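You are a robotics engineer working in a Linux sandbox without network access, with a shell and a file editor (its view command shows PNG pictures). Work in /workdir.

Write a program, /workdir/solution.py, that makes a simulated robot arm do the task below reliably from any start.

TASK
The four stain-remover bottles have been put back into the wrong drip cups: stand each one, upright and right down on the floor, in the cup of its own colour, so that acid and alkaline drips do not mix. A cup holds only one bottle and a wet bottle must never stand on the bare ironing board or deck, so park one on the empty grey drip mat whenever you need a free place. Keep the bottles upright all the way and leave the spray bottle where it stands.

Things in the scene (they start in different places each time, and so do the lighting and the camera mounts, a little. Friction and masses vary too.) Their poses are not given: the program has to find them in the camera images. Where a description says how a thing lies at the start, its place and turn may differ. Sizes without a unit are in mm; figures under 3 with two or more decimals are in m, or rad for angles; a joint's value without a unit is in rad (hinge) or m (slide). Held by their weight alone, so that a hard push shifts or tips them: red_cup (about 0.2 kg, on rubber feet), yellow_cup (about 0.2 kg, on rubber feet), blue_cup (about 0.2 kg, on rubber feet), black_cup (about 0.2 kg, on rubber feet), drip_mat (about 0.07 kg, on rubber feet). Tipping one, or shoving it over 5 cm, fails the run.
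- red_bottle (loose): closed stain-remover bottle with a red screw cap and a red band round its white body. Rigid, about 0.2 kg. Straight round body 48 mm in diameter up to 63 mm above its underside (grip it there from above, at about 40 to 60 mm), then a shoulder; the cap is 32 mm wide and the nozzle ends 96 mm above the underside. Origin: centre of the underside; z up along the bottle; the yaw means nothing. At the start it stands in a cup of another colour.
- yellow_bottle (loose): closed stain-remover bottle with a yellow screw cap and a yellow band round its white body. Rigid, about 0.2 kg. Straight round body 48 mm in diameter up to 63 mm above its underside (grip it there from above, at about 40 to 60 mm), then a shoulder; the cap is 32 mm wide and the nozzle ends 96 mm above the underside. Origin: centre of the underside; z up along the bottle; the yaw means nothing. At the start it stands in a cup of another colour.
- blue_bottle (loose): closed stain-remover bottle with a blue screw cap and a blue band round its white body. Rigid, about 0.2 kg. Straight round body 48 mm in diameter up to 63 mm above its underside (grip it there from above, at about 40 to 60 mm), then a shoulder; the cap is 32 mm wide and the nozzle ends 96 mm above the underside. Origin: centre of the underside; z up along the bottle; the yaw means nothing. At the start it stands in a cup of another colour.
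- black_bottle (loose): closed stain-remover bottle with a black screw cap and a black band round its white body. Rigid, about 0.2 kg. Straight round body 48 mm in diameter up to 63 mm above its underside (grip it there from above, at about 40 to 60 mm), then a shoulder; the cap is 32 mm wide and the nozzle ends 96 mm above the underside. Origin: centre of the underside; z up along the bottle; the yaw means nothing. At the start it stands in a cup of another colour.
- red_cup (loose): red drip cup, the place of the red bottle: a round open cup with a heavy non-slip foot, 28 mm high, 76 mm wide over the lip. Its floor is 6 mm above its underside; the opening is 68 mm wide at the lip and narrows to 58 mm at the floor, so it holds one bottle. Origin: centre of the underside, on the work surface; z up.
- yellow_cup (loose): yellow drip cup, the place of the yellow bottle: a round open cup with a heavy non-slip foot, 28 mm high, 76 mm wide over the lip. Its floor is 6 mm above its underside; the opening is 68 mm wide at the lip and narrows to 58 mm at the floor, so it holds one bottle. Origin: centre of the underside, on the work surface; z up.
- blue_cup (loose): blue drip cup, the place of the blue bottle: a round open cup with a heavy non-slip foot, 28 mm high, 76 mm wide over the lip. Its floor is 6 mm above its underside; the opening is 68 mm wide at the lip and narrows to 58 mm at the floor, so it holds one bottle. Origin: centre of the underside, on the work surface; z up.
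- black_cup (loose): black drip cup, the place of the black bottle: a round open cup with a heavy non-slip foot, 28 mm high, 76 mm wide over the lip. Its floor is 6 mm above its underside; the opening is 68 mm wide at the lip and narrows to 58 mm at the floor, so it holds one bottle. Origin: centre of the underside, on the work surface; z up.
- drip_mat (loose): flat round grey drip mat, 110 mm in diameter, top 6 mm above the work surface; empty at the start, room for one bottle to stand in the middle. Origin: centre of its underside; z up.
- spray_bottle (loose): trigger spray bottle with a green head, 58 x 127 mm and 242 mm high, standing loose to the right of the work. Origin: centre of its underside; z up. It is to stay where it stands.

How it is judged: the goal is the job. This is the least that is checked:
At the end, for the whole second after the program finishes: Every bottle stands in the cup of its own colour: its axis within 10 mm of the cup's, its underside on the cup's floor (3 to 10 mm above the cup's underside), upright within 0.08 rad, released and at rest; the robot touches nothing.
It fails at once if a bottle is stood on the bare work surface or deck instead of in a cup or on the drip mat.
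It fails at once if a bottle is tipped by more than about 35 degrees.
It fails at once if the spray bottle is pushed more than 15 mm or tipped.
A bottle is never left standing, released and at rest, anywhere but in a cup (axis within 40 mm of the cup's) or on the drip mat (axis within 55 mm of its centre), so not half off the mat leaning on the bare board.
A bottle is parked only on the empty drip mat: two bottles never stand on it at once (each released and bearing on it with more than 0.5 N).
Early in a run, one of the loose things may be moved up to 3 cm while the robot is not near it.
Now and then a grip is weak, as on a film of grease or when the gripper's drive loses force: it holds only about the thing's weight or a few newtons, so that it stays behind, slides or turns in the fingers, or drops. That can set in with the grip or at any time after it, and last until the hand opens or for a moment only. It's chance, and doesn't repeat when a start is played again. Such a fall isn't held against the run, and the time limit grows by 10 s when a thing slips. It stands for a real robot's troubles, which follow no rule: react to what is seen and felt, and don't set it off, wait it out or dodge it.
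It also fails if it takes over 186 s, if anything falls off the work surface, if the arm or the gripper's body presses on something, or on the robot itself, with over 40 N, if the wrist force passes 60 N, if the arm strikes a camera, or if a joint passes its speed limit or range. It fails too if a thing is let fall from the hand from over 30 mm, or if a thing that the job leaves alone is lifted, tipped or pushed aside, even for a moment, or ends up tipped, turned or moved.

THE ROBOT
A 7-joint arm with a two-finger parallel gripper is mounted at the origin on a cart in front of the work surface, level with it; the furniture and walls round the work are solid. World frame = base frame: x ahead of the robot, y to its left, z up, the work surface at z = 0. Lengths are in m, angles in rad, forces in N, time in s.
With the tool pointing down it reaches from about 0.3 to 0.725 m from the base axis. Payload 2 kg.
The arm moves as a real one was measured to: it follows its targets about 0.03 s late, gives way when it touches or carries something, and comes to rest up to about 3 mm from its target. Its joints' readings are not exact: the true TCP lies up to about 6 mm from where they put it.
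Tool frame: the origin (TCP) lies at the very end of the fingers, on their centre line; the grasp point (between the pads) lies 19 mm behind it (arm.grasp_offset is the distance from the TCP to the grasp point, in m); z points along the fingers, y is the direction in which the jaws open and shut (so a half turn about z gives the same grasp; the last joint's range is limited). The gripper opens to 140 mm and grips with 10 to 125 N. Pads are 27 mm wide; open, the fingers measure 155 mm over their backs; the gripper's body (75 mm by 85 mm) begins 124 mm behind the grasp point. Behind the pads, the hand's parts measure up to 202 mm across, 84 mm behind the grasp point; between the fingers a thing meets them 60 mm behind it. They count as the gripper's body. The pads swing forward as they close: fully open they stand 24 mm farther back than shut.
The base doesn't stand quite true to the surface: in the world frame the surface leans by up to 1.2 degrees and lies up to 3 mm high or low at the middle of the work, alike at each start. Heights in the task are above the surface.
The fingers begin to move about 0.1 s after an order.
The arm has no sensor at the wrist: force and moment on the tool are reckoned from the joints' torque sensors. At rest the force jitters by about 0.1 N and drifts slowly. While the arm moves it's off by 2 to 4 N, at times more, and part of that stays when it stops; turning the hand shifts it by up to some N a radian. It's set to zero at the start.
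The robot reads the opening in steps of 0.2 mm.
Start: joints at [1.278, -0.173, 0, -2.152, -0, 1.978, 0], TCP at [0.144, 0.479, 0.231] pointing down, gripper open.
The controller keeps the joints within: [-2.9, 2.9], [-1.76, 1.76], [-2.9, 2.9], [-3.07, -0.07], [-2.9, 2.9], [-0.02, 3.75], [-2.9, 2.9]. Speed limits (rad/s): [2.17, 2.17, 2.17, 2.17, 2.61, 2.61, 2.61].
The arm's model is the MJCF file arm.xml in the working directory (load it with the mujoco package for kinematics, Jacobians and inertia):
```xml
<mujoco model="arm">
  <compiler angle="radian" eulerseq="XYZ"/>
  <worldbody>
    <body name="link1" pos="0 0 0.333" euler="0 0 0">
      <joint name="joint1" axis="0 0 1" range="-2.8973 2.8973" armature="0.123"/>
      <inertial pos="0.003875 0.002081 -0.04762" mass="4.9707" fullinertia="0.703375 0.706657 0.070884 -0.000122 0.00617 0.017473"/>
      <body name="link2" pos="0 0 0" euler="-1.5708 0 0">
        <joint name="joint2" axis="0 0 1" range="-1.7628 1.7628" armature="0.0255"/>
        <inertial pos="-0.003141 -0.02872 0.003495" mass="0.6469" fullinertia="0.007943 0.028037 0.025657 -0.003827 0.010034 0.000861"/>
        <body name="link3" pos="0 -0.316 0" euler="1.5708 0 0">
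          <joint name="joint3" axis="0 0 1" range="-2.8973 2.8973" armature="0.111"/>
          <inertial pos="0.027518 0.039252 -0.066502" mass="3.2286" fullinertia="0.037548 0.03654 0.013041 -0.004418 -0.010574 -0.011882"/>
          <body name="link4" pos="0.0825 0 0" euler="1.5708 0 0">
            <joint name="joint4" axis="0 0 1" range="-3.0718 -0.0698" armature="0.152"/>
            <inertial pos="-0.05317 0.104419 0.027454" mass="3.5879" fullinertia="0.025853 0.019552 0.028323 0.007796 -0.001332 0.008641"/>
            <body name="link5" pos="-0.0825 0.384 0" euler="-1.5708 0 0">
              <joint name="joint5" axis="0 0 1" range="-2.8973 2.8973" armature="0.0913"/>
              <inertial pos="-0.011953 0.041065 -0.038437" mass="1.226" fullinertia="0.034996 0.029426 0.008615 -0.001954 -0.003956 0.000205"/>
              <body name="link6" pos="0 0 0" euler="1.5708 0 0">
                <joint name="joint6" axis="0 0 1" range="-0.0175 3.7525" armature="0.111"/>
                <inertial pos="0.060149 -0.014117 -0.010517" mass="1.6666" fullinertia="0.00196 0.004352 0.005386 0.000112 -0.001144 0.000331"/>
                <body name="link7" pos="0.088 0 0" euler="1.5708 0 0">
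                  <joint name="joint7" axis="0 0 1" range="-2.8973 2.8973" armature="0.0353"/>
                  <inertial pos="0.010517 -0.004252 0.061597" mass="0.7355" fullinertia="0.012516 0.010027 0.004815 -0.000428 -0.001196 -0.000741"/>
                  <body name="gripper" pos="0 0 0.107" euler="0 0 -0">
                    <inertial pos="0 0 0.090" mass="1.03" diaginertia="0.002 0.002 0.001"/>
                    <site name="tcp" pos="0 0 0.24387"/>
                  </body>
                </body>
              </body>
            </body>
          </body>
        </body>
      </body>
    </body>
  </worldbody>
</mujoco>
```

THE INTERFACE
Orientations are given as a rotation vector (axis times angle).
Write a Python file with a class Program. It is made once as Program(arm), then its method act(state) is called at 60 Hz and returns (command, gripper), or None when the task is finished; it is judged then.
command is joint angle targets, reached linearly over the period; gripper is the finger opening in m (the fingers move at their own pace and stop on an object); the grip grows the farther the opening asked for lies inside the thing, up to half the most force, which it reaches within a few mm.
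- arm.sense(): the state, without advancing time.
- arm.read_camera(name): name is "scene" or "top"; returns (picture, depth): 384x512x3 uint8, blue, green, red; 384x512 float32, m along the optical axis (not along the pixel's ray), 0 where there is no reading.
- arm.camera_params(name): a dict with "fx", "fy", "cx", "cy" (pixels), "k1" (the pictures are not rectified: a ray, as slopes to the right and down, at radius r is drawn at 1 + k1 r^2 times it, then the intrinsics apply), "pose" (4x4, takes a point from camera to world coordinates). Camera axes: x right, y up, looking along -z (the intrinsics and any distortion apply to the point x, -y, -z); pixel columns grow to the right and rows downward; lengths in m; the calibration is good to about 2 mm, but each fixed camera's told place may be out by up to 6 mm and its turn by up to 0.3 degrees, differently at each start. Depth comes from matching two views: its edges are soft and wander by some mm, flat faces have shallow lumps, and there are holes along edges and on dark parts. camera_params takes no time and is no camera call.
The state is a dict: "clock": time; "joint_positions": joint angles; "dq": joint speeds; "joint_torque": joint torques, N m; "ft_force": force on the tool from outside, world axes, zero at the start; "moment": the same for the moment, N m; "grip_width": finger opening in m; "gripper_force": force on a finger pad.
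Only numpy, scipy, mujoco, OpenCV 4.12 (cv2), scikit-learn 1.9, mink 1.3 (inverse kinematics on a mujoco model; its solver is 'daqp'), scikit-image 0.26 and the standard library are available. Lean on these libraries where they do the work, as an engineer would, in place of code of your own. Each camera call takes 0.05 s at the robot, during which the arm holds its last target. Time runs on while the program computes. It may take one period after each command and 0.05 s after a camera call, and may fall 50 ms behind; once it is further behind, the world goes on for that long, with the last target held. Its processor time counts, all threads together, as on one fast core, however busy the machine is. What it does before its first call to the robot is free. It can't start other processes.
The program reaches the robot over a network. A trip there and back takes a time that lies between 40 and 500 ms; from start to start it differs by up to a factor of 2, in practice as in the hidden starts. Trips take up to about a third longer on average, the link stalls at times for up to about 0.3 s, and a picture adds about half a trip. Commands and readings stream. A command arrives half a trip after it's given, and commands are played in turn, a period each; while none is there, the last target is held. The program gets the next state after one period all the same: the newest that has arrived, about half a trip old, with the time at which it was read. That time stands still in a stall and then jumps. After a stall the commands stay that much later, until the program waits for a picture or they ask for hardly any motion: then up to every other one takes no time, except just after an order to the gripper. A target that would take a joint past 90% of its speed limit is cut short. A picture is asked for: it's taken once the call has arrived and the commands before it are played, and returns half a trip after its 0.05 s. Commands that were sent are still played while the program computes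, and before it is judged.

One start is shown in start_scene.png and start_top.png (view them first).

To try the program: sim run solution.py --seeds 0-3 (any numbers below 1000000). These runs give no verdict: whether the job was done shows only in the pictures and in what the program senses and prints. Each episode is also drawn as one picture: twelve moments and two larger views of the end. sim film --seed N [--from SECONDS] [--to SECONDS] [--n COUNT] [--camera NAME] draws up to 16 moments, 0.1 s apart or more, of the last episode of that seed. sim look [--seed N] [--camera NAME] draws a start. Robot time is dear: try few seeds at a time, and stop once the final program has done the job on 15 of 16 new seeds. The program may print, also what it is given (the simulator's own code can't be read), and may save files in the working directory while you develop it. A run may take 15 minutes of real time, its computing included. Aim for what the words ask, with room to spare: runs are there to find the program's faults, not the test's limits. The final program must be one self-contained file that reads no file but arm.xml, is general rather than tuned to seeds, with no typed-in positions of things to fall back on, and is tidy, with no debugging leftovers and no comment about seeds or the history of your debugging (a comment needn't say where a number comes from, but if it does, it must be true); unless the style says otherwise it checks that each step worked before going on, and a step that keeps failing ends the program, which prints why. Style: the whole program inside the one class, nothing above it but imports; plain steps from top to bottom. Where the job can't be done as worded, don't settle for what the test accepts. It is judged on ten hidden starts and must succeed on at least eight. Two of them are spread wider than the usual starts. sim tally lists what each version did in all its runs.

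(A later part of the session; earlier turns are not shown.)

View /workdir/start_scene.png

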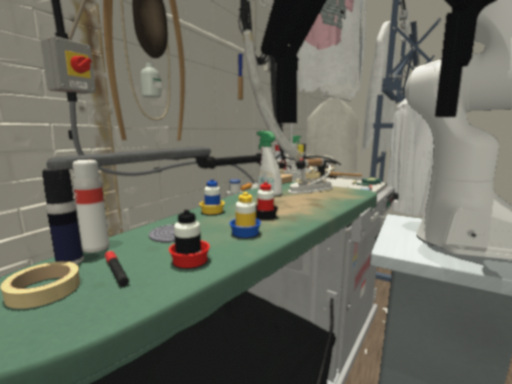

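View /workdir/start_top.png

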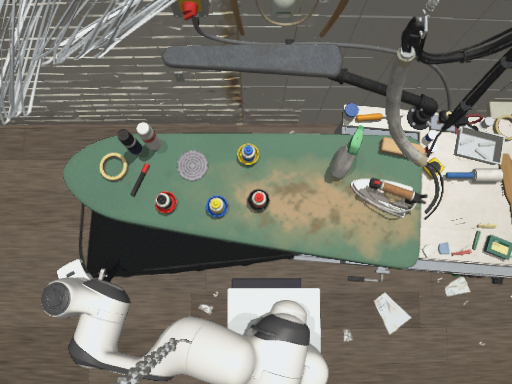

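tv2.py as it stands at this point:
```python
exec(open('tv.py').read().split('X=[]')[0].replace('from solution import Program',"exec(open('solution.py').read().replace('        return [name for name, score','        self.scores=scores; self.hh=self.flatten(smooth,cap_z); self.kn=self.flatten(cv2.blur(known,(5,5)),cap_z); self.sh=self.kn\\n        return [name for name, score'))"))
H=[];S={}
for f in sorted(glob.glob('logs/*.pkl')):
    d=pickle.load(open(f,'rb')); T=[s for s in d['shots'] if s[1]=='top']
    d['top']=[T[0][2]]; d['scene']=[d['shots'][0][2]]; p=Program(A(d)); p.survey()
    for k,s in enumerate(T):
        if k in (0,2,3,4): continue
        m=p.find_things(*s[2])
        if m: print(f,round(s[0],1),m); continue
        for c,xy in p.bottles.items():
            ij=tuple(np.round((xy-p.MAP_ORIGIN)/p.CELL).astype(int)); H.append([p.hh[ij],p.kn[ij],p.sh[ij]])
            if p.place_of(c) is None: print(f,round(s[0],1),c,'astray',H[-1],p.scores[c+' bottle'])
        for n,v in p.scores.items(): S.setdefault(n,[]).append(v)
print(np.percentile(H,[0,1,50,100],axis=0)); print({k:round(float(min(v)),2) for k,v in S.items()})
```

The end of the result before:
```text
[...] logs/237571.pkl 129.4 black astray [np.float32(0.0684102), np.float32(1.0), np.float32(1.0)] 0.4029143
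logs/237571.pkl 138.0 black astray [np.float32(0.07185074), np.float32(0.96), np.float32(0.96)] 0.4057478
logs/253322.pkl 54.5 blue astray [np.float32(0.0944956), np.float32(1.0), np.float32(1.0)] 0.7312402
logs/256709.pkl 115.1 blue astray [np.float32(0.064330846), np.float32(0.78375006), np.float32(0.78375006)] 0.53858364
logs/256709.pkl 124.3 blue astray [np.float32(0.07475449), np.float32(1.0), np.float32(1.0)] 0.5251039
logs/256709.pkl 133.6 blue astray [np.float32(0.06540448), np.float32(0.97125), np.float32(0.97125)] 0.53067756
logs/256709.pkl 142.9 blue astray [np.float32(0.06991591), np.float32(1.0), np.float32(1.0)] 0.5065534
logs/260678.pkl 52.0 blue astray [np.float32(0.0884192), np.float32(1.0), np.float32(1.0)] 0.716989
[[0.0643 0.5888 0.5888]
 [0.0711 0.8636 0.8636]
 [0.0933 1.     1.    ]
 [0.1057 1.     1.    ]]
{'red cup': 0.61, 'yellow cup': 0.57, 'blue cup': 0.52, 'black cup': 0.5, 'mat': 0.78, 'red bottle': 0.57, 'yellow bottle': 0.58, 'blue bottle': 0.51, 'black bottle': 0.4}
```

```bash
cd /workdir; cat solution.py; awk 'length>120' solution.py
```

```text
import cv2
import mink
import mujoco
import numpy as np
from scipy import ndimage
from scipy.spatial.transform import Rotation, Slerp
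from skimage.graph import route_through_array


class Program:
    """Sorts the four bottles into their own cups: look from above, move one bottle, look again."""

    COLOURS = ("red", "yellow", "blue", "black")
    DT = 1 / 60

    # Sizes of the things (m).
    BODY_R, CAP_R, CAP_Z, BOTTLE_Z = 0.024, 0.016, 0.080, 0.096
    CUP_R, CUP_Z, MAT_R, FLOOR_Z = 0.038, 0.028, 0.055, 0.006

    # Openings of the hand and heights of the fingertips (m).
    OPEN, SQUEEZE = 0.088, 0.040
    GRIP_Z = 0.035        # above the underside of the gripped bottle
    HOVER_Z = 0.150       # above the board: the hand clears every bottle
    LOW_CARRY_Z = 0.102   # above the board: the held bottle clears the cups
    HIGH_CARRY_Z = 0.175  # above the board: the held bottle clears the other bottles

    # Forces (N).
    TOUCH, BUMP, WEAK_GRIP = 6.0, 30.0, 25.0

    # The map of the board: the arm's reach in front of it, in square cells.
    CELL = 0.002
    MAP_ORIGIN, MAP_SHAPE = np.array([0.24, -0.50]), (270, 550)

    class Stop(Exception):
        """The job cannot go on."""

    class Retry(Exception):
        """This move went wrong; the hand backs out and the board is looked at again."""

    def __init__(self, arm):
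        self.arm = arm
        model = mujoco.MjModel.from_xml_path("arm.xml")
        self.command = mink.Configuration(model)
        self.measured = mink.Configuration(model)
        self.tcp_task = mink.FrameTask("tcp", "site", position_cost=1.0, orientation_cost=0.5)
        self.elbow_task = mink.PostureTask(model, cost=[0, 0, 0.02, 0, 0, 0, 0])
        self.elbow_task.set_target(np.zeros(7))
        self.limits = [mink.ConfigurationLimit(model),
                       mink.VelocityLimit(model, {f"joint{i}": 1.8 for i in range(1, 8)})]
        self.grid = self.MAP_ORIGIN + self.CELL * np.moveaxis(np.indices(self.MAP_SHAPE), 0, -1)
        self.cameras = {name: arm.camera_params(name) for name in ("top", "scene")}
        self.rays = {name: self.pixel_rays(name) for name in self.cameras}
        self.eye_error = np.zeros((2, 2))
        self.clutter_gap = np.zeros(self.MAP_SHAPE)
        self.opening = self.OPEN
        self.steps = self.job()

    def act(self, state):
        self.state = state
        try:
            next(self.steps)
        except StopIteration:
            return None
        except self.Stop as why:
            self.say(f"Stopped: {why}")
            return None
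        return self.command.q, self.opening

    # ------------------------------------------------------------------ the job

    def job(self):
        self.command.update(self.state["joint_positions"])
        self.target, self.turn = self.tcp()
        self.lookout = self.target.copy(), self.turn
        self.survey()
        yield from self.look()
        yield from self.calibrate()
        yield from self.look()

        failures = dict.fromkeys(self.COLOURS, 0)
        while move := self.choose_move():
            colour, place = move
            self.say(f"{colour} bottle: {self.place_of(colour) or 'astray'} -> {place}")
            trouble = "it does not stand in its place"
            try:
                yield from self.transfer(colour, place)
            except self.Retry as why:
                trouble = str(why)
            yield from self.back_out()
            yield from self.look()
            if self.place_of(colour) != place:
                self.say(f"{colour} bottle: {trouble}")
                failures[colour] += 1
                if failures[colour] > 3:
                    raise self.Stop(f"the {colour} bottle's move keeps failing: {trouble}")
        self.say("Done: every bottle stands in its own cup.")

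    def choose_move(self):
        """The next (bottle, place), or None when all are home."""
        wrong = [c for c in self.COLOURS if self.place_of(c) != c]
        if not wrong:
            return None
        astray = [c for c in wrong if self.place_of(c) is None]
        for colour in astray or wrong:
            if self.is_free(colour, colour):
                return colour, colour
        options = [(c, p) for p in ("mat",) + (self.COLOURS if astray else ())
                   for c in astray or wrong if self.is_free(p, c)]
        if not options:
            raise self.Stop("there is no free place for a bottle")
        return min(options, key=lambda o: np.linalg.norm(self.bottles[o[0]] - self.places[o[1]]))

    def place_of(self, colour):
        """The cup or mat on whose floor this bottle stands, or None."""
        for place, centre in self.places.items():
            if np.linalg.norm(self.bottles[colour] - centre) < (0.035 if place == "mat" else 0.008):
                return place
        return None

    def is_free(self, place, colour):
        """Whether no bottle but this one is in the way of the place."""
        room = self.MAT_R + self.BODY_R if place == "mat" else self.CUP_R + self.BODY_R
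        return all(np.linalg.norm(xy - self.places[place]) > room
                   for other, xy in self.bottles.items() if other != colour)

    def transfer(self, colour, place):
        start, floor, lean = self.grip_site(colour)
        goal = self.places[place]
        yaw = self.choose_yaw(colour, start, goal, lean)
        path, carry_z = self.plan_carry(colour, start, goal)

        # Reach round the bottle.
        yield from self.move(self.above(start, self.HOVER_Z), self.pointing_down(yaw))
        yield from self.move(self.above(start, self.FLOOR_Z + self.BOTTLE_Z + 0.008), speed=0.12)
        yield from self.settle()
        grip = self.above(start, floor + self.GRIP_Z) + self.trim()
        if (yield from self.lower(grip, speed=0.06, lead=0.014)):
            raise self.Retry("the fingers met something on the way down")

        # Grip it and lift it out. If the grip feels weak, put it back rather than carry it.
        yield from self.set_fingers(self.SQUEEZE)
        if not self.holding():
            raise self.Retry("the fingers did not shut on its body")
        yield from self.move(grip + [0, 0, carry_z - floor - self.GRIP_Z], speed=0.06, carrying=True)
        yield from self.settle(carrying=True)
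        if self.state["gripper_force"] < self.WEAK_GRIP and self.place_of(colour):
            yield from self.set_down(start, yaw)
            raise self.Retry("the grip was too weak to carry it")

        # Carry it low and slowly, so that it stays on its feet should it slip, and set it down.
        yield from self.follow([self.above(xy, carry_z) for xy in path], speed=0.09, carrying=True)
        yield from self.set_down(goal, yaw)

    def set_down(self, xy, yaw):
        """Lowers the held bottle until the floor of a cup, or the mat, bears it."""
        yield from self.move(self.above(xy, self.LOW_CARRY_Z), speed=0.08, carrying=True)
        yield from self.settle(carrying=True)
        seat = self.above(xy, self.FLOOR_Z + self.GRIP_Z) + self.trim()
        bottom = seat - [0, 0, 0.006]
        yield from self.lower(bottom, speed=0.025, lead=0.005, carrying=True)
        first_touch = self.target.copy()
        if first_touch[2] < seat[2] + 0.015:
            return

        # A stop this early: it has slid down the fingers, or turned in them and landed on the cup's lip.
        # In the second case it goes deeper a little to one side, so feel for that.
        self.say("the bottle touched down early; feeling for the floor")
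        along_pads = np.array([np.cos(yaw), np.sin(yaw), 0])
        for shift in (0.008, -0.008, 0.0):
            yield from self.move([*self.target[:2], first_touch[2] + 0.008], carrying=True)
            yield from self.move(first_touch + shift * along_pads + [0, 0, 0.008], carrying=True)
            yield from self.settle(carrying=True)
            yield from self.lower(bottom + shift * along_pads, speed=0.025, lead=0.005, carrying=True)
            if self.target[2] < first_touch[2] - 0.008:
                return

    def back_out(self):
        """Opens the hand and raises it straight up, clear of the bottles."""
        yield from self.set_fingers(self.OPEN)
        if self.state["grip_width"] < self.OPEN - 0.02:
            raise self.Stop("the fingers do not open")
        yield from self.move([*self.target[:2], max(self.target[2], self.HOVER_Z)], speed=0.12)

    def say(self, text):
        print(f"{self.state['clock']:6.1f} s  {text}")

    # ------------------------------------------------------------------ planning

    def grip_site(self, colour):
        """Where to grip a bottle, the height of its underside, and which way it leans if it is caught in a cup."""
        cap = self.bottles[colour]
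        place = min(self.places, key=lambda p: np.linalg.norm(self.places[p] - cap))
        offset = cap - self.places[place]
        if np.linalg.norm(offset) > self.MAT_R:
            return cap, 0.0, None
        if place == "mat" or self.place_of(colour):
            return cap, self.FLOOR_Z, None
        if np.linalg.norm(offset) > 0.033:
            raise self.Stop(f"the {colour} bottle has fallen over in the {place} cup")
        return cap - 0.35 * offset, self.FLOOR_Z, np.arctan2(offset[1], offset[0])

    def obstacles(self, colour, start, goal):
        """Points (x, y, height) of everything the hand must miss during this move."""
        angles = np.arange(16) * np.pi / 8
        circle = np.c_[np.cos(angles), np.sin(angles)]
        rims = [(xy, self.BODY_R, self.FLOOR_Z + self.BOTTLE_Z) for c, xy in self.bottles.items() if c != colour]
        rims += [(self.places[c], self.CUP_R, self.CUP_Z) for c in self.COLOURS
                 if np.linalg.norm([start, goal] - self.places[c], axis=1).min() > 0.05]
        return np.vstack([self.clutter] + [np.c_[xy + r * circle, np.full(16, z)] for xy, r, z in rims])

    def hand_clearance(self, points, xy, yaw):
        """Least sideways gap between the points and the open hand, down at gripping height."""
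        local = np.abs((points[:, :2] - xy) @ Rotation.from_euler("z", yaw).as_matrix()[:2, :2])
        half = np.where(points[:, 2:] > 0.085, [0.030, 0.085], [0.014, self.OPEN / 2 + 0.010])
        return np.linalg.norm(np.maximum(local - half, 0), axis=1).min()

    def choose_yaw(self, colour, start, goal, lean):
        """The turn of the hand that leaves most room at both ends of the move.

        On a leaning bottle the jaws should shut along the lean, which sets it upright."""
        points = self.obstacles(colour, start, goal)
        outward = np.arctan2(start[1] + goal[1], start[0] + goal[0])

        def merit(yaw):
            room = min(self.hand_clearance(points, xy, yaw) for xy in (start, goal))
            if lean is not None:
                return min(room, 0.008) - 0.005 * abs(np.cos(yaw - lean))
            return min(room, 0.04) - 0.004 * abs(yaw - outward)

        return max(np.radians(np.arange(-80, 100, 10)), key=merit)

    def plan_carry(self, colour, start, goal):
        """A low way over the board round the other things, or else a high, straight one; and its height."""
        step = 3
        grid = self.grid[::step, ::step]
        gap = np.full(grid.shape[:2], 1.0)
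        for other, xy in self.bottles.items():
            if other != colour:
                gap = np.minimum(gap, np.linalg.norm(grid - xy, axis=-1) - 0.075)
        gap = np.minimum(gap, self.clutter_gap[::step, ::step] - 0.085)
        gap = np.minimum(gap, self.edge_gap[::step, ::step] - 0.030)
        radius = np.linalg.norm(grid, axis=-1)
        gap = np.minimum(gap, np.minimum(radius - 0.30, 0.74 - radius))
        cost = 1 + 6 * np.clip(1 - gap / 0.04, 0, 1) ** 2 + 1000 * (gap < 0)
        ends = [tuple(np.round((xy - self.MAP_ORIGIN) / (step * self.CELL)).astype(int)) for xy in (start, goal)]
        cells = tuple(np.transpose(route_through_array(cost, *ends)[0]))
        if gap[cells].min() < min(0, gap[ends[0]], gap[ends[1]]):
            return [goal], self.HIGH_CARRY_Z
        path = np.vstack([[start] * 8, grid[cells][1:-1], [goal] * 8])
        return ndimage.uniform_filter1d(path, 9, axis=0, mode="nearest"), self.LOW_CARRY_Z

    # ------------------------------------------------------------------ seeing

    def pixel_rays(self, name):
        """World direction of each pixel's ray, scaled to unit depth."""
        camera = self.cameras[name]
        matrix = np.array([[camera["fx"], 0, camera["cx"]], [0, camera["fy"], camera["cy"]], [0, 0, 1]])
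        pixels = np.moveaxis(np.indices((384, 512))[::-1], 0, -1).astype(np.float32)
        slopes = cv2.undistortPoints(pixels.reshape(-1, 1, 2), matrix, np.array([camera["k1"], 0, 0, 0]))
        x, y = slopes.reshape(384, 512, 2).transpose(2, 0, 1)
        return np.dstack([x, -y, -np.ones_like(x)]) @ camera["pose"][:3, :3].T

    def cloud(self, name, depth):
        """World points of a depth picture; NaN where there is no reading."""
        return self.cameras[name]["pose"][:3, 3] + self.rays[name] * np.where(depth > 0, depth, np.nan)[..., None]

    def sample(self, name, picture, points):
        """What a camera's picture shows at a 2D array of world points."""
        camera = self.cameras[name]
        local = (points - camera["pose"][:3, 3]) @ camera["pose"][:3, :3]
        x, y = -local[..., 0] / local[..., 2], local[..., 1] / local[..., 2]
        bend = 1 + camera["k1"] * (x * x + y * y)
        u, v = camera["cx"] + camera["fx"] * x * bend, camera["cy"] + camera["fy"] * y * bend
        return cv2.remap(picture, u.astype(np.float32), v.astype(np.float32), cv2.INTER_LINEAR)

    def board_z(self, xy):
        return np.asarray(xy) @ self.plane[:2] + self.plane[2]

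    def flatten(self, picture, height):
        """The top picture as a map, true for whatever lies this high above the board."""
        return self.sample("top", picture, np.dstack([self.grid, self.board_z(self.grid) + height]))

    def survey(self):
        """Finds the board's plane, outline, and the colour and strength of the light on it."""
        planes = []
        for name in ("scene", "top"):
            picture, depth = self.arm.read_camera(name)
            points = self.cloud(name, depth)
            near = (np.abs(points - [0.52, 0, 0]) < [0.2, 0.45, 0.025]).all(axis=-1)
            if near.sum() < 500:
                raise self.Stop(f"the {name} camera does not see the board")
            rows, z = np.c_[points[near][:, :2], np.ones(near.sum())], points[near][:, 2]
            keep = np.ones(len(z), bool)
            for _ in range(6):
                plane = np.linalg.lstsq(rows[keep], z[keep], rcond=None)[0]
                off = z - rows @ plane
                keep = np.abs(off) < 2.2 * off[keep].std()
            planes.append(plane)
        self.plane = np.mean(planes, axis=0)
        unclipped = picture[picture.max(axis=-1) < 250]
        white = np.median(unclipped[unclipped.min(axis=1) >= np.percentile(unclipped.min(axis=1), 90)], axis=0)
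        self.board_light = np.float32(white * np.median((picture[near] / white).max(axis=-1)))
        board = ndimage.binary_fill_holes(self.flatten(np.float32(points[..., 2] > -0.03), 0.0) > 0.5)
        self.edge_gap = self.CELL * ndimage.distance_transform_edt(board)

    def tints(self, picture):
        """How much each pixel has of each colour that matters, from 0 to 1."""
        blue, green, red = cv2.split((picture + np.float32(1)) / self.board_light)
        high, low = np.maximum(np.maximum(blue, green), red), np.minimum(np.minimum(blue, green), red)
        scale = np.maximum(high, 0.45)

        def ramp(value, zero, one):
            return np.clip((value - zero) / (one - zero), 0, 1)

        grey = (ramp((high - low) / scale, 0.35, 0.2)
                * ramp(np.maximum(green - (red + blue) / 2, (red - blue) / 2) / scale, 0.12, 0.05))
        return {
            "red": ramp((red - np.maximum(green, blue)) / scale, 0.2, 0.6),
            "yellow": ramp((np.minimum(red, green) - blue) / scale, 0.25, 0.6),
            "blue": ramp((blue - red) / scale, 0.15, 0.55) * (blue > green),
            "black": grey * ramp(high, 0.95, 0.6),
            "black cap": grey * ramp(high / cv2.dilate(high, np.ones((11, 11))), 0.8, 0.5),
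            "mat": grey * ramp(high, 0.3, 0.45),
        }

    def ring_mean(self, image, inner, outer):
        """Mean of a map over a ring round each cell."""
        half = int(outer / self.CELL) + 2
        radius = self.CELL * np.hypot(*np.mgrid[-half:half + 1, -half:half + 1])
        ring = np.clip(np.minimum(radius - inner, outer - radius) / self.CELL + 0.5, 0, 1)
        return cv2.filter2D(image, -1, ring / ring.sum())

    def disc_score(self, tint, height, radius, rim):
        """How well a tint fills the rim of a level disc, and stops there, with the disc at each cell."""
        flat = self.flatten(tint, height)
        return self.ring_mean(flat, radius - rim, radius) - self.ring_mean(flat, radius, radius + rim)

    def peak(self, score, allowed):
        """Place, finer than a cell, and value of the best allowed score."""
        i, j = np.unravel_index(np.argmax(np.where(allowed, score, -1)[1:-1, 1:-1]), np.subtract(score.shape, 2))
        patch = score[i:i + 3, j:j + 3]
        shift = [np.clip(0.5 * (a - c) / min(a - 2 * b + c, -1e-6), -1, 1) for a, b, c in (patch[:, 1], patch[1])]
        return self.grid[i + 1, j + 1] + self.CELL * np.array(shift), patch[1, 1]

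    def near(self, xy, distance):
        return np.hypot(self.grid[..., 0] - xy[0], self.grid[..., 1] - xy[1]) < distance

    def find_things(self, picture, depth):
        """Finds cups, mat, bottles and clutter in a top picture; returns the names of those not seen."""
        tints = self.tints(picture)
        points = self.cloud("top", depth)
        height = points[..., 2] - self.board_z(points[..., :2])
        known = np.float32(np.isfinite(height))
        smooth = cv2.blur(np.float32(np.nan_to_num(height)), (5, 5)) / np.maximum(cv2.blur(known, (5, 5)), 1e-3)
        usable = (self.edge_gap > 0.02) & self.near((0, 0), 0.75)
        scores = {}

        self.places = {}
        low = self.flatten(smooth, self.CUP_Z) < 0.13
        for colour in self.COLOURS:
            score = self.disc_score(tints[colour], self.CUP_Z, self.CUP_R, 0.007)
            self.places[colour], scores[f"{colour} cup"] = self.peak(score, usable & low)
        score = self.disc_score(tints["mat"], self.FLOOR_Z, self.MAT_R, 0.012)
        self.places["mat"], scores["mat"] = self.peak(score, usable & low)

        self.bottles = {}
        cap_z = self.FLOOR_Z + self.CAP_Z
        tall = np.abs(self.flatten(smooth, cap_z) - 0.097) < 0.033
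        placed = np.any([self.near(xy, 0.06) for xy in self.places.values()], axis=0)
        allowed = usable & tall & (placed | (self.clutter_gap > 0.03))
        for colour in self.COLOURS:
            score = self.disc_score(tints["black cap" if colour == "black" else colour], cap_z, self.CAP_R, 0.006)
            self.bottles[colour], scores[f"{colour} bottle"] = self.peak(score, allowed)

        clutter = np.c_[points[..., :2].reshape(-1, 2), height.ravel()]
        clutter = clutter[(clutter[:, 2] > 0.035) & (clutter[:, 2] < 0.35)]
        for xy in [*self.bottles.values(), *self.places.values()]:
            clutter = clutter[np.linalg.norm(clutter[:, :2] - xy, axis=1) > 0.06]
        cells = np.round((clutter[:, :2] - self.MAP_ORIGIN) / self.CELL).astype(int)
        inside = ((cells >= 0) & (cells < self.MAP_SHAPE)).all(axis=1)
        free = np.ones(self.MAP_SHAPE, np.uint8)
        free[tuple(cells[inside].T)] = 0
        self.clutter = clutter[inside]
        self.clutter_gap = self.CELL * cv2.distanceTransform(free, cv2.DIST_L2, 5)
        return [name for name, score in scores.items() if score < 0.3]

    def look(self):
        """Takes the arm out of the top camera's view and finds everything."""
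        yield from self.move(*self.lookout)
        for _ in range(3):
            self.picture, depth = self.arm.read_camera("top")
            missing = self.find_things(self.picture, depth)
            yield from self.hold(0.1)
            if not missing:
                return
        raise self.Stop("hidden or not upright on the board: " + ", ".join(missing))

    def calibrate(self):
        """Shows the shut fingertips to the top camera at free spots to learn how camera and arm disagree."""
        self.opening = 0.0
        tints = self.tints(self.picture)
        busy = self.flatten(np.max([tints[c] for c in self.COLOURS], axis=0), self.HOVER_Z)
        room = self.CELL * ndimage.distance_transform_edt(busy < 0.5)
        room = np.minimum(room, np.minimum(self.clutter_gap - 0.08, self.edge_gap))
        ys = [xy[1] for xy in self.places.values()]
        rows, errors = [], []
        for y in np.clip(np.linspace(max(ys), min(ys), 3), -0.2, 0.35):
            distance = np.linalg.norm(self.grid - [np.sqrt(0.58 ** 2 - y * y), y], axis=-1)
            merit = np.minimum(room, 0.045) - 0.1 * distance
            xy = self.grid[np.unravel_index(np.argmax(np.where(self.near((0, 0), 0.53), -1, merit)), merit.shape)]
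            yaw = np.arctan2(xy[1], xy[0])
            turn = Rotation.from_euler("yz", [-0.55, yaw]) * self.pointing_down(0)
            yield from self.move(self.above(xy, self.HOVER_Z), turn)
            yield from self.settle()
            error = self.fingertip_error(self.arm.read_camera("top")[0], *self.tcp())
            if error is not None:
                rows.append([1, xy[1]])
                errors.append(error)
        agree = [i for i, error in enumerate(errors) if np.linalg.norm(error - np.median(errors, axis=0)) < 0.005]
        if not agree:
            raise self.Stop("the top camera does not find the fingertips reliably")
        # Fit a shift that changes along the board; the extra row keeps that change small.
        self.eye_error = np.linalg.lstsq(np.array([rows[i] for i in agree] + [[0, 0.15]]),
                                         np.array([errors[i] for i in agree] + [[0, 0]]), rcond=None)[0]
        self.opening = self.OPEN

    def fingertip_error(self, picture, tcp, turn):
        """Where the top picture shows the end of the shut fingers, less where the joints put it."""
        axes = turn.as_matrix()
        upper_edge = tcp + 0.0135 * axes[:, 0]
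        ahead = np.array([*axes[:2, 2], 0]) / np.linalg.norm(axes[:2, 2])
        side = np.cross([0, 0, 1], ahead)
        mm = np.arange(-40, 41)
        patch = upper_edge + 0.001 * (mm[:, None, None] * ahead + mm[None, :, None] * side)
        light = self.sample("top", picture.max(axis=-1).astype(np.float32), patch)
        dark = -np.minimum(light, np.percentile(light[50:], 25))
        # The template is the end of a dark bar as wide as both fingers, with light round it.
        template = np.zeros((24, 31), np.float32)
        template[:15, 8:23] = 1
        match = cv2.matchTemplate(dark.astype(np.float32), cv2.GaussianBlur(template, (0, 0), 2), cv2.TM_CCOEFF_NORMED)
        if match.max() < 0.8:
            return None
        row, column = ndimage.center_of_mass(np.maximum(match - (match.max() - 0.04), 0))
        error = 0.001 * ((mm[0] + row + 14.5) * ahead + (mm[0] + column + 15) * side)[:2]
        return error if np.linalg.norm(error) < 0.022 else None

    def above(self, xy, height):
        """The arm's coordinates of the point this high above a place on the camera's map."""
        return np.array([*(xy - np.array([1, xy[1]]) @ self.eye_error), self.board_z(xy) + height])

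    # ------------------------------------------------------------------ moving

    def pointing_down(self, yaw):
        return Rotation.from_euler("xz", [np.pi, yaw])

    def tcp(self):
        """Place and turn of the fingertips by the joint readings."""
        self.measured.update(self.state["joint_positions"])
        pose = self.measured.get_transform_frame_to_world("tcp", "site")
        return pose.translation().copy(), Rotation.from_matrix(pose.rotation().as_matrix())

    def trim(self):
        """The sideways miss of the resting arm, to be added to its next targets."""
        return np.clip(self.target - self.tcp()[0], -0.003, 0.003) * [1, 1, 0]

    def at_rest(self):
        return np.abs(self.state["dq"]).max() < 0.008

    def holding(self):
        """Whether the fingers are on the body; the pads give by about 3 mm under the grip."""
        return self.SQUEEZE + 0.002 < self.state["grip_width"] < 2 * self.BODY_R + 0.004

    def step(self, target, turn, carrying=False):
        """One period towards a pose of the fingertips."""
        if carrying and not self.holding():
            raise self.Retry("it slipped out of the fingers")
        self.target, self.turn = np.array(target, float), turn
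        self.tcp_task.set_target(mink.SE3.from_rotation_and_translation(
            mink.SO3.from_matrix(turn.as_matrix()), self.target))
        speed = mink.solve_ik(self.command, [self.tcp_task, self.elbow_task], self.DT, "daqp", 1e-6,
                              limits=self.limits)
        self.command.integrate_inplace(speed, self.DT)
        yield

    def hold(self, seconds, carrying=False):
        for _ in range(round(seconds / self.DT)):
            yield from self.step(self.target, self.turn, carrying)

    def settle(self, carrying=False):
        """Waits until the readings show the arm at rest at its target."""
        yield from self.hold(0.2, carrying)
        for _ in range(40):
            yield from self.hold(0.05, carrying)
            if self.at_rest() and np.linalg.norm(self.tcp()[0] - self.target) < 0.006:
                return
        if np.linalg.norm(self.tcp()[0] - self.target) > 0.010:
            raise self.Stop("the arm does not reach its target")

    def move(self, target, turn=None, speed=0.3, carrying=False):
        yield from self.follow([target], turn, speed, carrying)

    def follow(self, path, turn=None, speed=0.3, carrying=False):
        """Runs along a path at this mean speed, starting and ending smoothly."""
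        turn = self.turn if turn is None else turn
        path = np.vstack([self.target, *path])
        lengths = np.r_[0, np.cumsum(np.linalg.norm(np.diff(path, axis=0), axis=1))]
        angle = (turn * self.turn.inv()).magnitude()
        if lengths[-1] < 1e-4 and angle < 1e-3:
            return
        turns = Slerp([0, 1], Rotation.concatenate([self.turn, turn]))
        seconds = max(lengths[-1] / speed, angle / 0.9, 2.5 * np.sqrt(lengths[-1]), 0.1)
        force = self.state["ft_force"].copy()
        times = np.arange(self.DT / 2, seconds + self.DT, self.DT)
        pace = np.sin(np.pi / 2 * np.minimum(np.minimum(times, times[::-1]) / min(seconds / 2, 0.7), 1))
        for done in np.minimum(np.cumsum(pace) / pace.sum(), 1):
            if np.linalg.norm(self.state["ft_force"] - force) > self.BUMP:
                raise self.Stop("the hand ran into something")
            point = [np.interp(done * lengths[-1], lengths, axis) for axis in path.T]
            yield from self.step(point, turns(done), carrying)

    def lower(self, bottom, speed, lead, carrying=False):
        """Goes down to a point, never more than `lead` ahead of the readings; True if something stops it."""
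        top = self.target.copy()
        forces = []
        z = top[2]
        for tick in range(600):
            forces.append(self.state["ft_force"][2])
            measured_z = self.tcp()[0][2]
            if np.mean(forces[-3:]) - np.median(forces[-60:]) > self.TOUCH:
                break
            if z == bottom[2] and measured_z < z + 0.003 and self.at_rest():
                return False
            z = min(z, max(z - speed * self.DT * min(1, (tick + 1) / 12), measured_z - lead, bottom[2]))
            across = min(1, 4 * (top[2] - z) / (top[2] - bottom[2]))
            yield from self.step([*(top + across * (bottom - top))[:2], z], self.turn, carrying)
        # Ease off the pressure.
        yield from self.step([*self.target[:2], (z + measured_z) / 2], self.turn, carrying)
        yield from self.step([*self.target[:2], measured_z + 0.0005], self.turn, carrying)
        yield from self.settle(carrying)
        return True

    def set_fingers(self, opening):
        """Orders an opening and waits until the fingers have reached it or stopped on something."""
        if opening == self.opening:
            return
        self.opening = opening
        before = self.state["grip_width"]
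        widths = []
        for _ in range(25):
            yield from self.hold(0.1)
            widths.append(self.state["grip_width"])
            stopped = len(widths) > 3 and np.ptp(widths[-3:]) < 0.0005 and abs(widths[-1] - before) > 0.002
            if abs(widths[-1] - opening) < 0.001 or (stopped and self.state["gripper_force"] > 0):
                return
```

```bash
cd /workdir; python3 - <<'E'
s=open('solution.py').read()
def rep(a,b):
    global s
    assert s.count(a)==1,a
    s=s.replace(a,b)
rep('''    def obstacles(self, colour, start, goal):
        """Points (x, y, height) of everything the hand must miss during this move."""''','''    def obstacles(self, colour, site):
        """Points (x, y, height) of everything the hand must miss while it handles this bottle at this site."""''')
rep("np.linalg.norm([start, goal] - self.places[c], axis=1).min() > 0.05","np.linalg.norm(site - self.places[c]) > 0.05")
rep("        points = self.obstacles(colour, start, goal)\n","        ends = [(self.obstacles(colour, site), site) for site in (start, goal)]\n")
rep("self.hand_clearance(points, xy, yaw) for xy in (start, goal))","self.hand_clearance(points, site, yaw) for points, site in ends)")
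rep('''        board = ndimage.binary_fill_holes(self.flatten(np.float32(points[..., 2] > -0.03), 0.0) > 0.5)
''','''        solid = cv2.morphologyEx(np.float32(points[..., 2] > -0.03), cv2.MORPH_CLOSE, np.ones((9, 9)))
        board = ndimage.binary_fill_holes(self.flatten(solid, 0.0) > 0.5)
''')
rep('''"""Finds the board's plane, outline, and the colour and strength of the light on it."""''','''"""Finds the board's plane from both cameras, and its outline and the light on it from the top one."""''')
open('solution.py','w').write(s)
E
python3 tv2.py | tail -5; sim run solution.py --seeds 100-107
```

```text
[[0.0643 0.5888 0.5888]
 [0.0711 0.8636 0.8636]
 [0.0933 1.     1.    ]
 [0.1057 1.     1.    ]]
{'red cup': 0.61, 'yellow cup': 0.57, 'blue cup': 0.52, 'black cup': 0.5, 'mat': 0.78, 'red bottle': 0.57, 'yellow bottle': 0.58, 'blue bottle': 0.51, 'black bottle': 0.4}
seed 100: ran (101.51 s, 0.92 s of it while the program computed)
  peaks (forces smoothed over 0.04 s; joint_speed as a share of its limit): {'wrist_N': 9.82, 'joint_speed': 0.49}
  printed:
       9.2 s  black bottle: red -> mat
      26.0 s  red bottle: yellow -> red
      42.2 s  yellow bottle: blue -> yellow
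      62.0 s  blue bottle: black -> blue
      77.5 s  black bottle: mat -> black
     100.1 s  Done: every bottle stands in its own cup.
seed 101: ran (122.35 s, 1.19 s of it while the program computed)
  peaks (forces smoothed over 0.04 s; joint_speed as a share of its limit): {'wrist_N': 10.12, 'joint_speed': 0.46}
  printed:
       9.0 s  yellow bottle: blue -> mat
      24.0 s  blue bottle: yellow -> blue
      32.9 s  blue bottle: it slipped out of the fingers
      32.9 s  blue bottle: yellow -> blue
      49.3 s  yellow bottle: mat -> yellow
      67.2 s  black bottle: red -> mat
      82.3 s  red bottle: black -> red
     102.4 s  black bottle: mat -> black
     121.0 s  Done: every bottle stands in its own cup.
seed 102: ran (109.23 s, 1.16 s of it while the program computed)
  peaks (forces smoothed over 0.04 s; joint_speed as a share of its limit): {'wrist_N': 10.26, 'joint_speed': 0.59}
  printed:
       9.3 s  red bottle: black -> mat
      23.6 s  black bottle: red -> black
      41.7 s  red bottle: mat -> red
      61.3 s  yellow bottle: blue -> mat
      76.4 s  blue bottle: yellow -> blue
      91.3 s  yellow bottle: mat -> yellow
     107.8 s  Done: every bottle stands in its own cup.
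seed 103: ran (102.42 s, 1.12 s of it while the program computed)
  peaks (forces smoothed over 0.04 s; joint_speed as a share of its limit): {'wrist_N': 9.77, 'joint_speed': 0.5}
  printed:
       9.6 s  yellow bottle: blue -> mat
      26.3 s  blue bottle: black -> blue
      36.0 s  blue bottle: it slipped out of the fingers
      36.0 s  blue bottle: black -> blue
      52.0 s  black bottle: red -> black
      67.1 s  red bottle: yellow -> red
      82.1 s  yellow bottle: mat -> yellow
     101.0 s  Done: every bottle stands in its own cup.
seed 104: ran (90.93 s, 0.86 s of it while the program computed)
  peaks (forces smoothed over 0.04 s; joint_speed as a share of its limit): {'wrist_N': 8.71, 'joint_speed': 0.5}
  printed:
       9.0 s  red bottle: yellow -> mat
      23.4 s  yellow bottle: blue -> yellow
      37.9 s  blue bottle: black -> blue
      57.5 s  black bottle: red -> black
      73.9 s  red bottle: mat -> red
      89.5 s  Done: every bottle stands in its own cup.
seed 105: ran (119.87 s, 1.11 s of it while the program computed)
  peaks (forces smoothed over 0.04 s; joint_speed as a share of its limit): {'wrist_N': 11.75, 'joint_speed': 0.57}
  printed:
       9.8 s  yellow bottle: blue -> mat
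      26.3 s  blue bottle: yellow -> blue
      45.9 s  yellow bottle: mat -> yellow
      64.0 s  black bottle: red -> mat
      79.9 s  red bottle: black -> red
     100.0 s  black bottle: mat -> black
     118.4 s  Done: every bottle stands in its own cup.
seed 106: ran (95.21 s, 0.91 s of it while the program computed)
  peaks (forces smoothed over 0.04 s; joint_speed as a share of its limit): {'wrist_N': 10.45, 'joint_speed': 0.54}
  printed:
      10.2 s  red bottle: yellow -> mat
      26.9 s  yellow bottle: blue -> yellow
      43.1 s  blue bottle: black -> blue
      59.1 s  black bottle: red -> black
      78.0 s  red bottle: mat -> red
      93.8 s  Done: every bottle stands in its own cup.
seed 107: ran (114.32 s, 1.05 s of it while the program computed)
  peaks (forces smoothed over 0.04 s; joint_speed as a share of its limit): {'wrist_N': 12.6, 'joint_speed': 0.52}
  printed:
       9.9 s  blue bottle: yellow -> mat
      26.1 s  yellow bottle: blue -> yellow
      45.2 s  blue bottle: mat -> blue
      63.2 s  red bottle: black -> mat
      79.0 s  black bottle: red -> black
      96.3 s  red bottle: mat -> red
     112.9 s  Done: every bottle stands in its own cup.
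seed 100 drawn, picture: /workdir/pics/film_33_100.png
seed 101 drawn, picture: /workdir/pics/film_33_101.png
seed 102 drawn, picture: /workdir/pics/film_33_102.png
seed 103 drawn, picture: /workdir/pics/film_33_103.png
seed 104 drawn, picture: /workdir/pics/film_33_104.png
seed 105 drawn, picture: /workdir/pics/film_33_105.png
seed 106 drawn, picture: /workdir/pics/film_33_106.png
seed 107 drawn, picture: /workdir/pics/film_33_107.png
8 run
```

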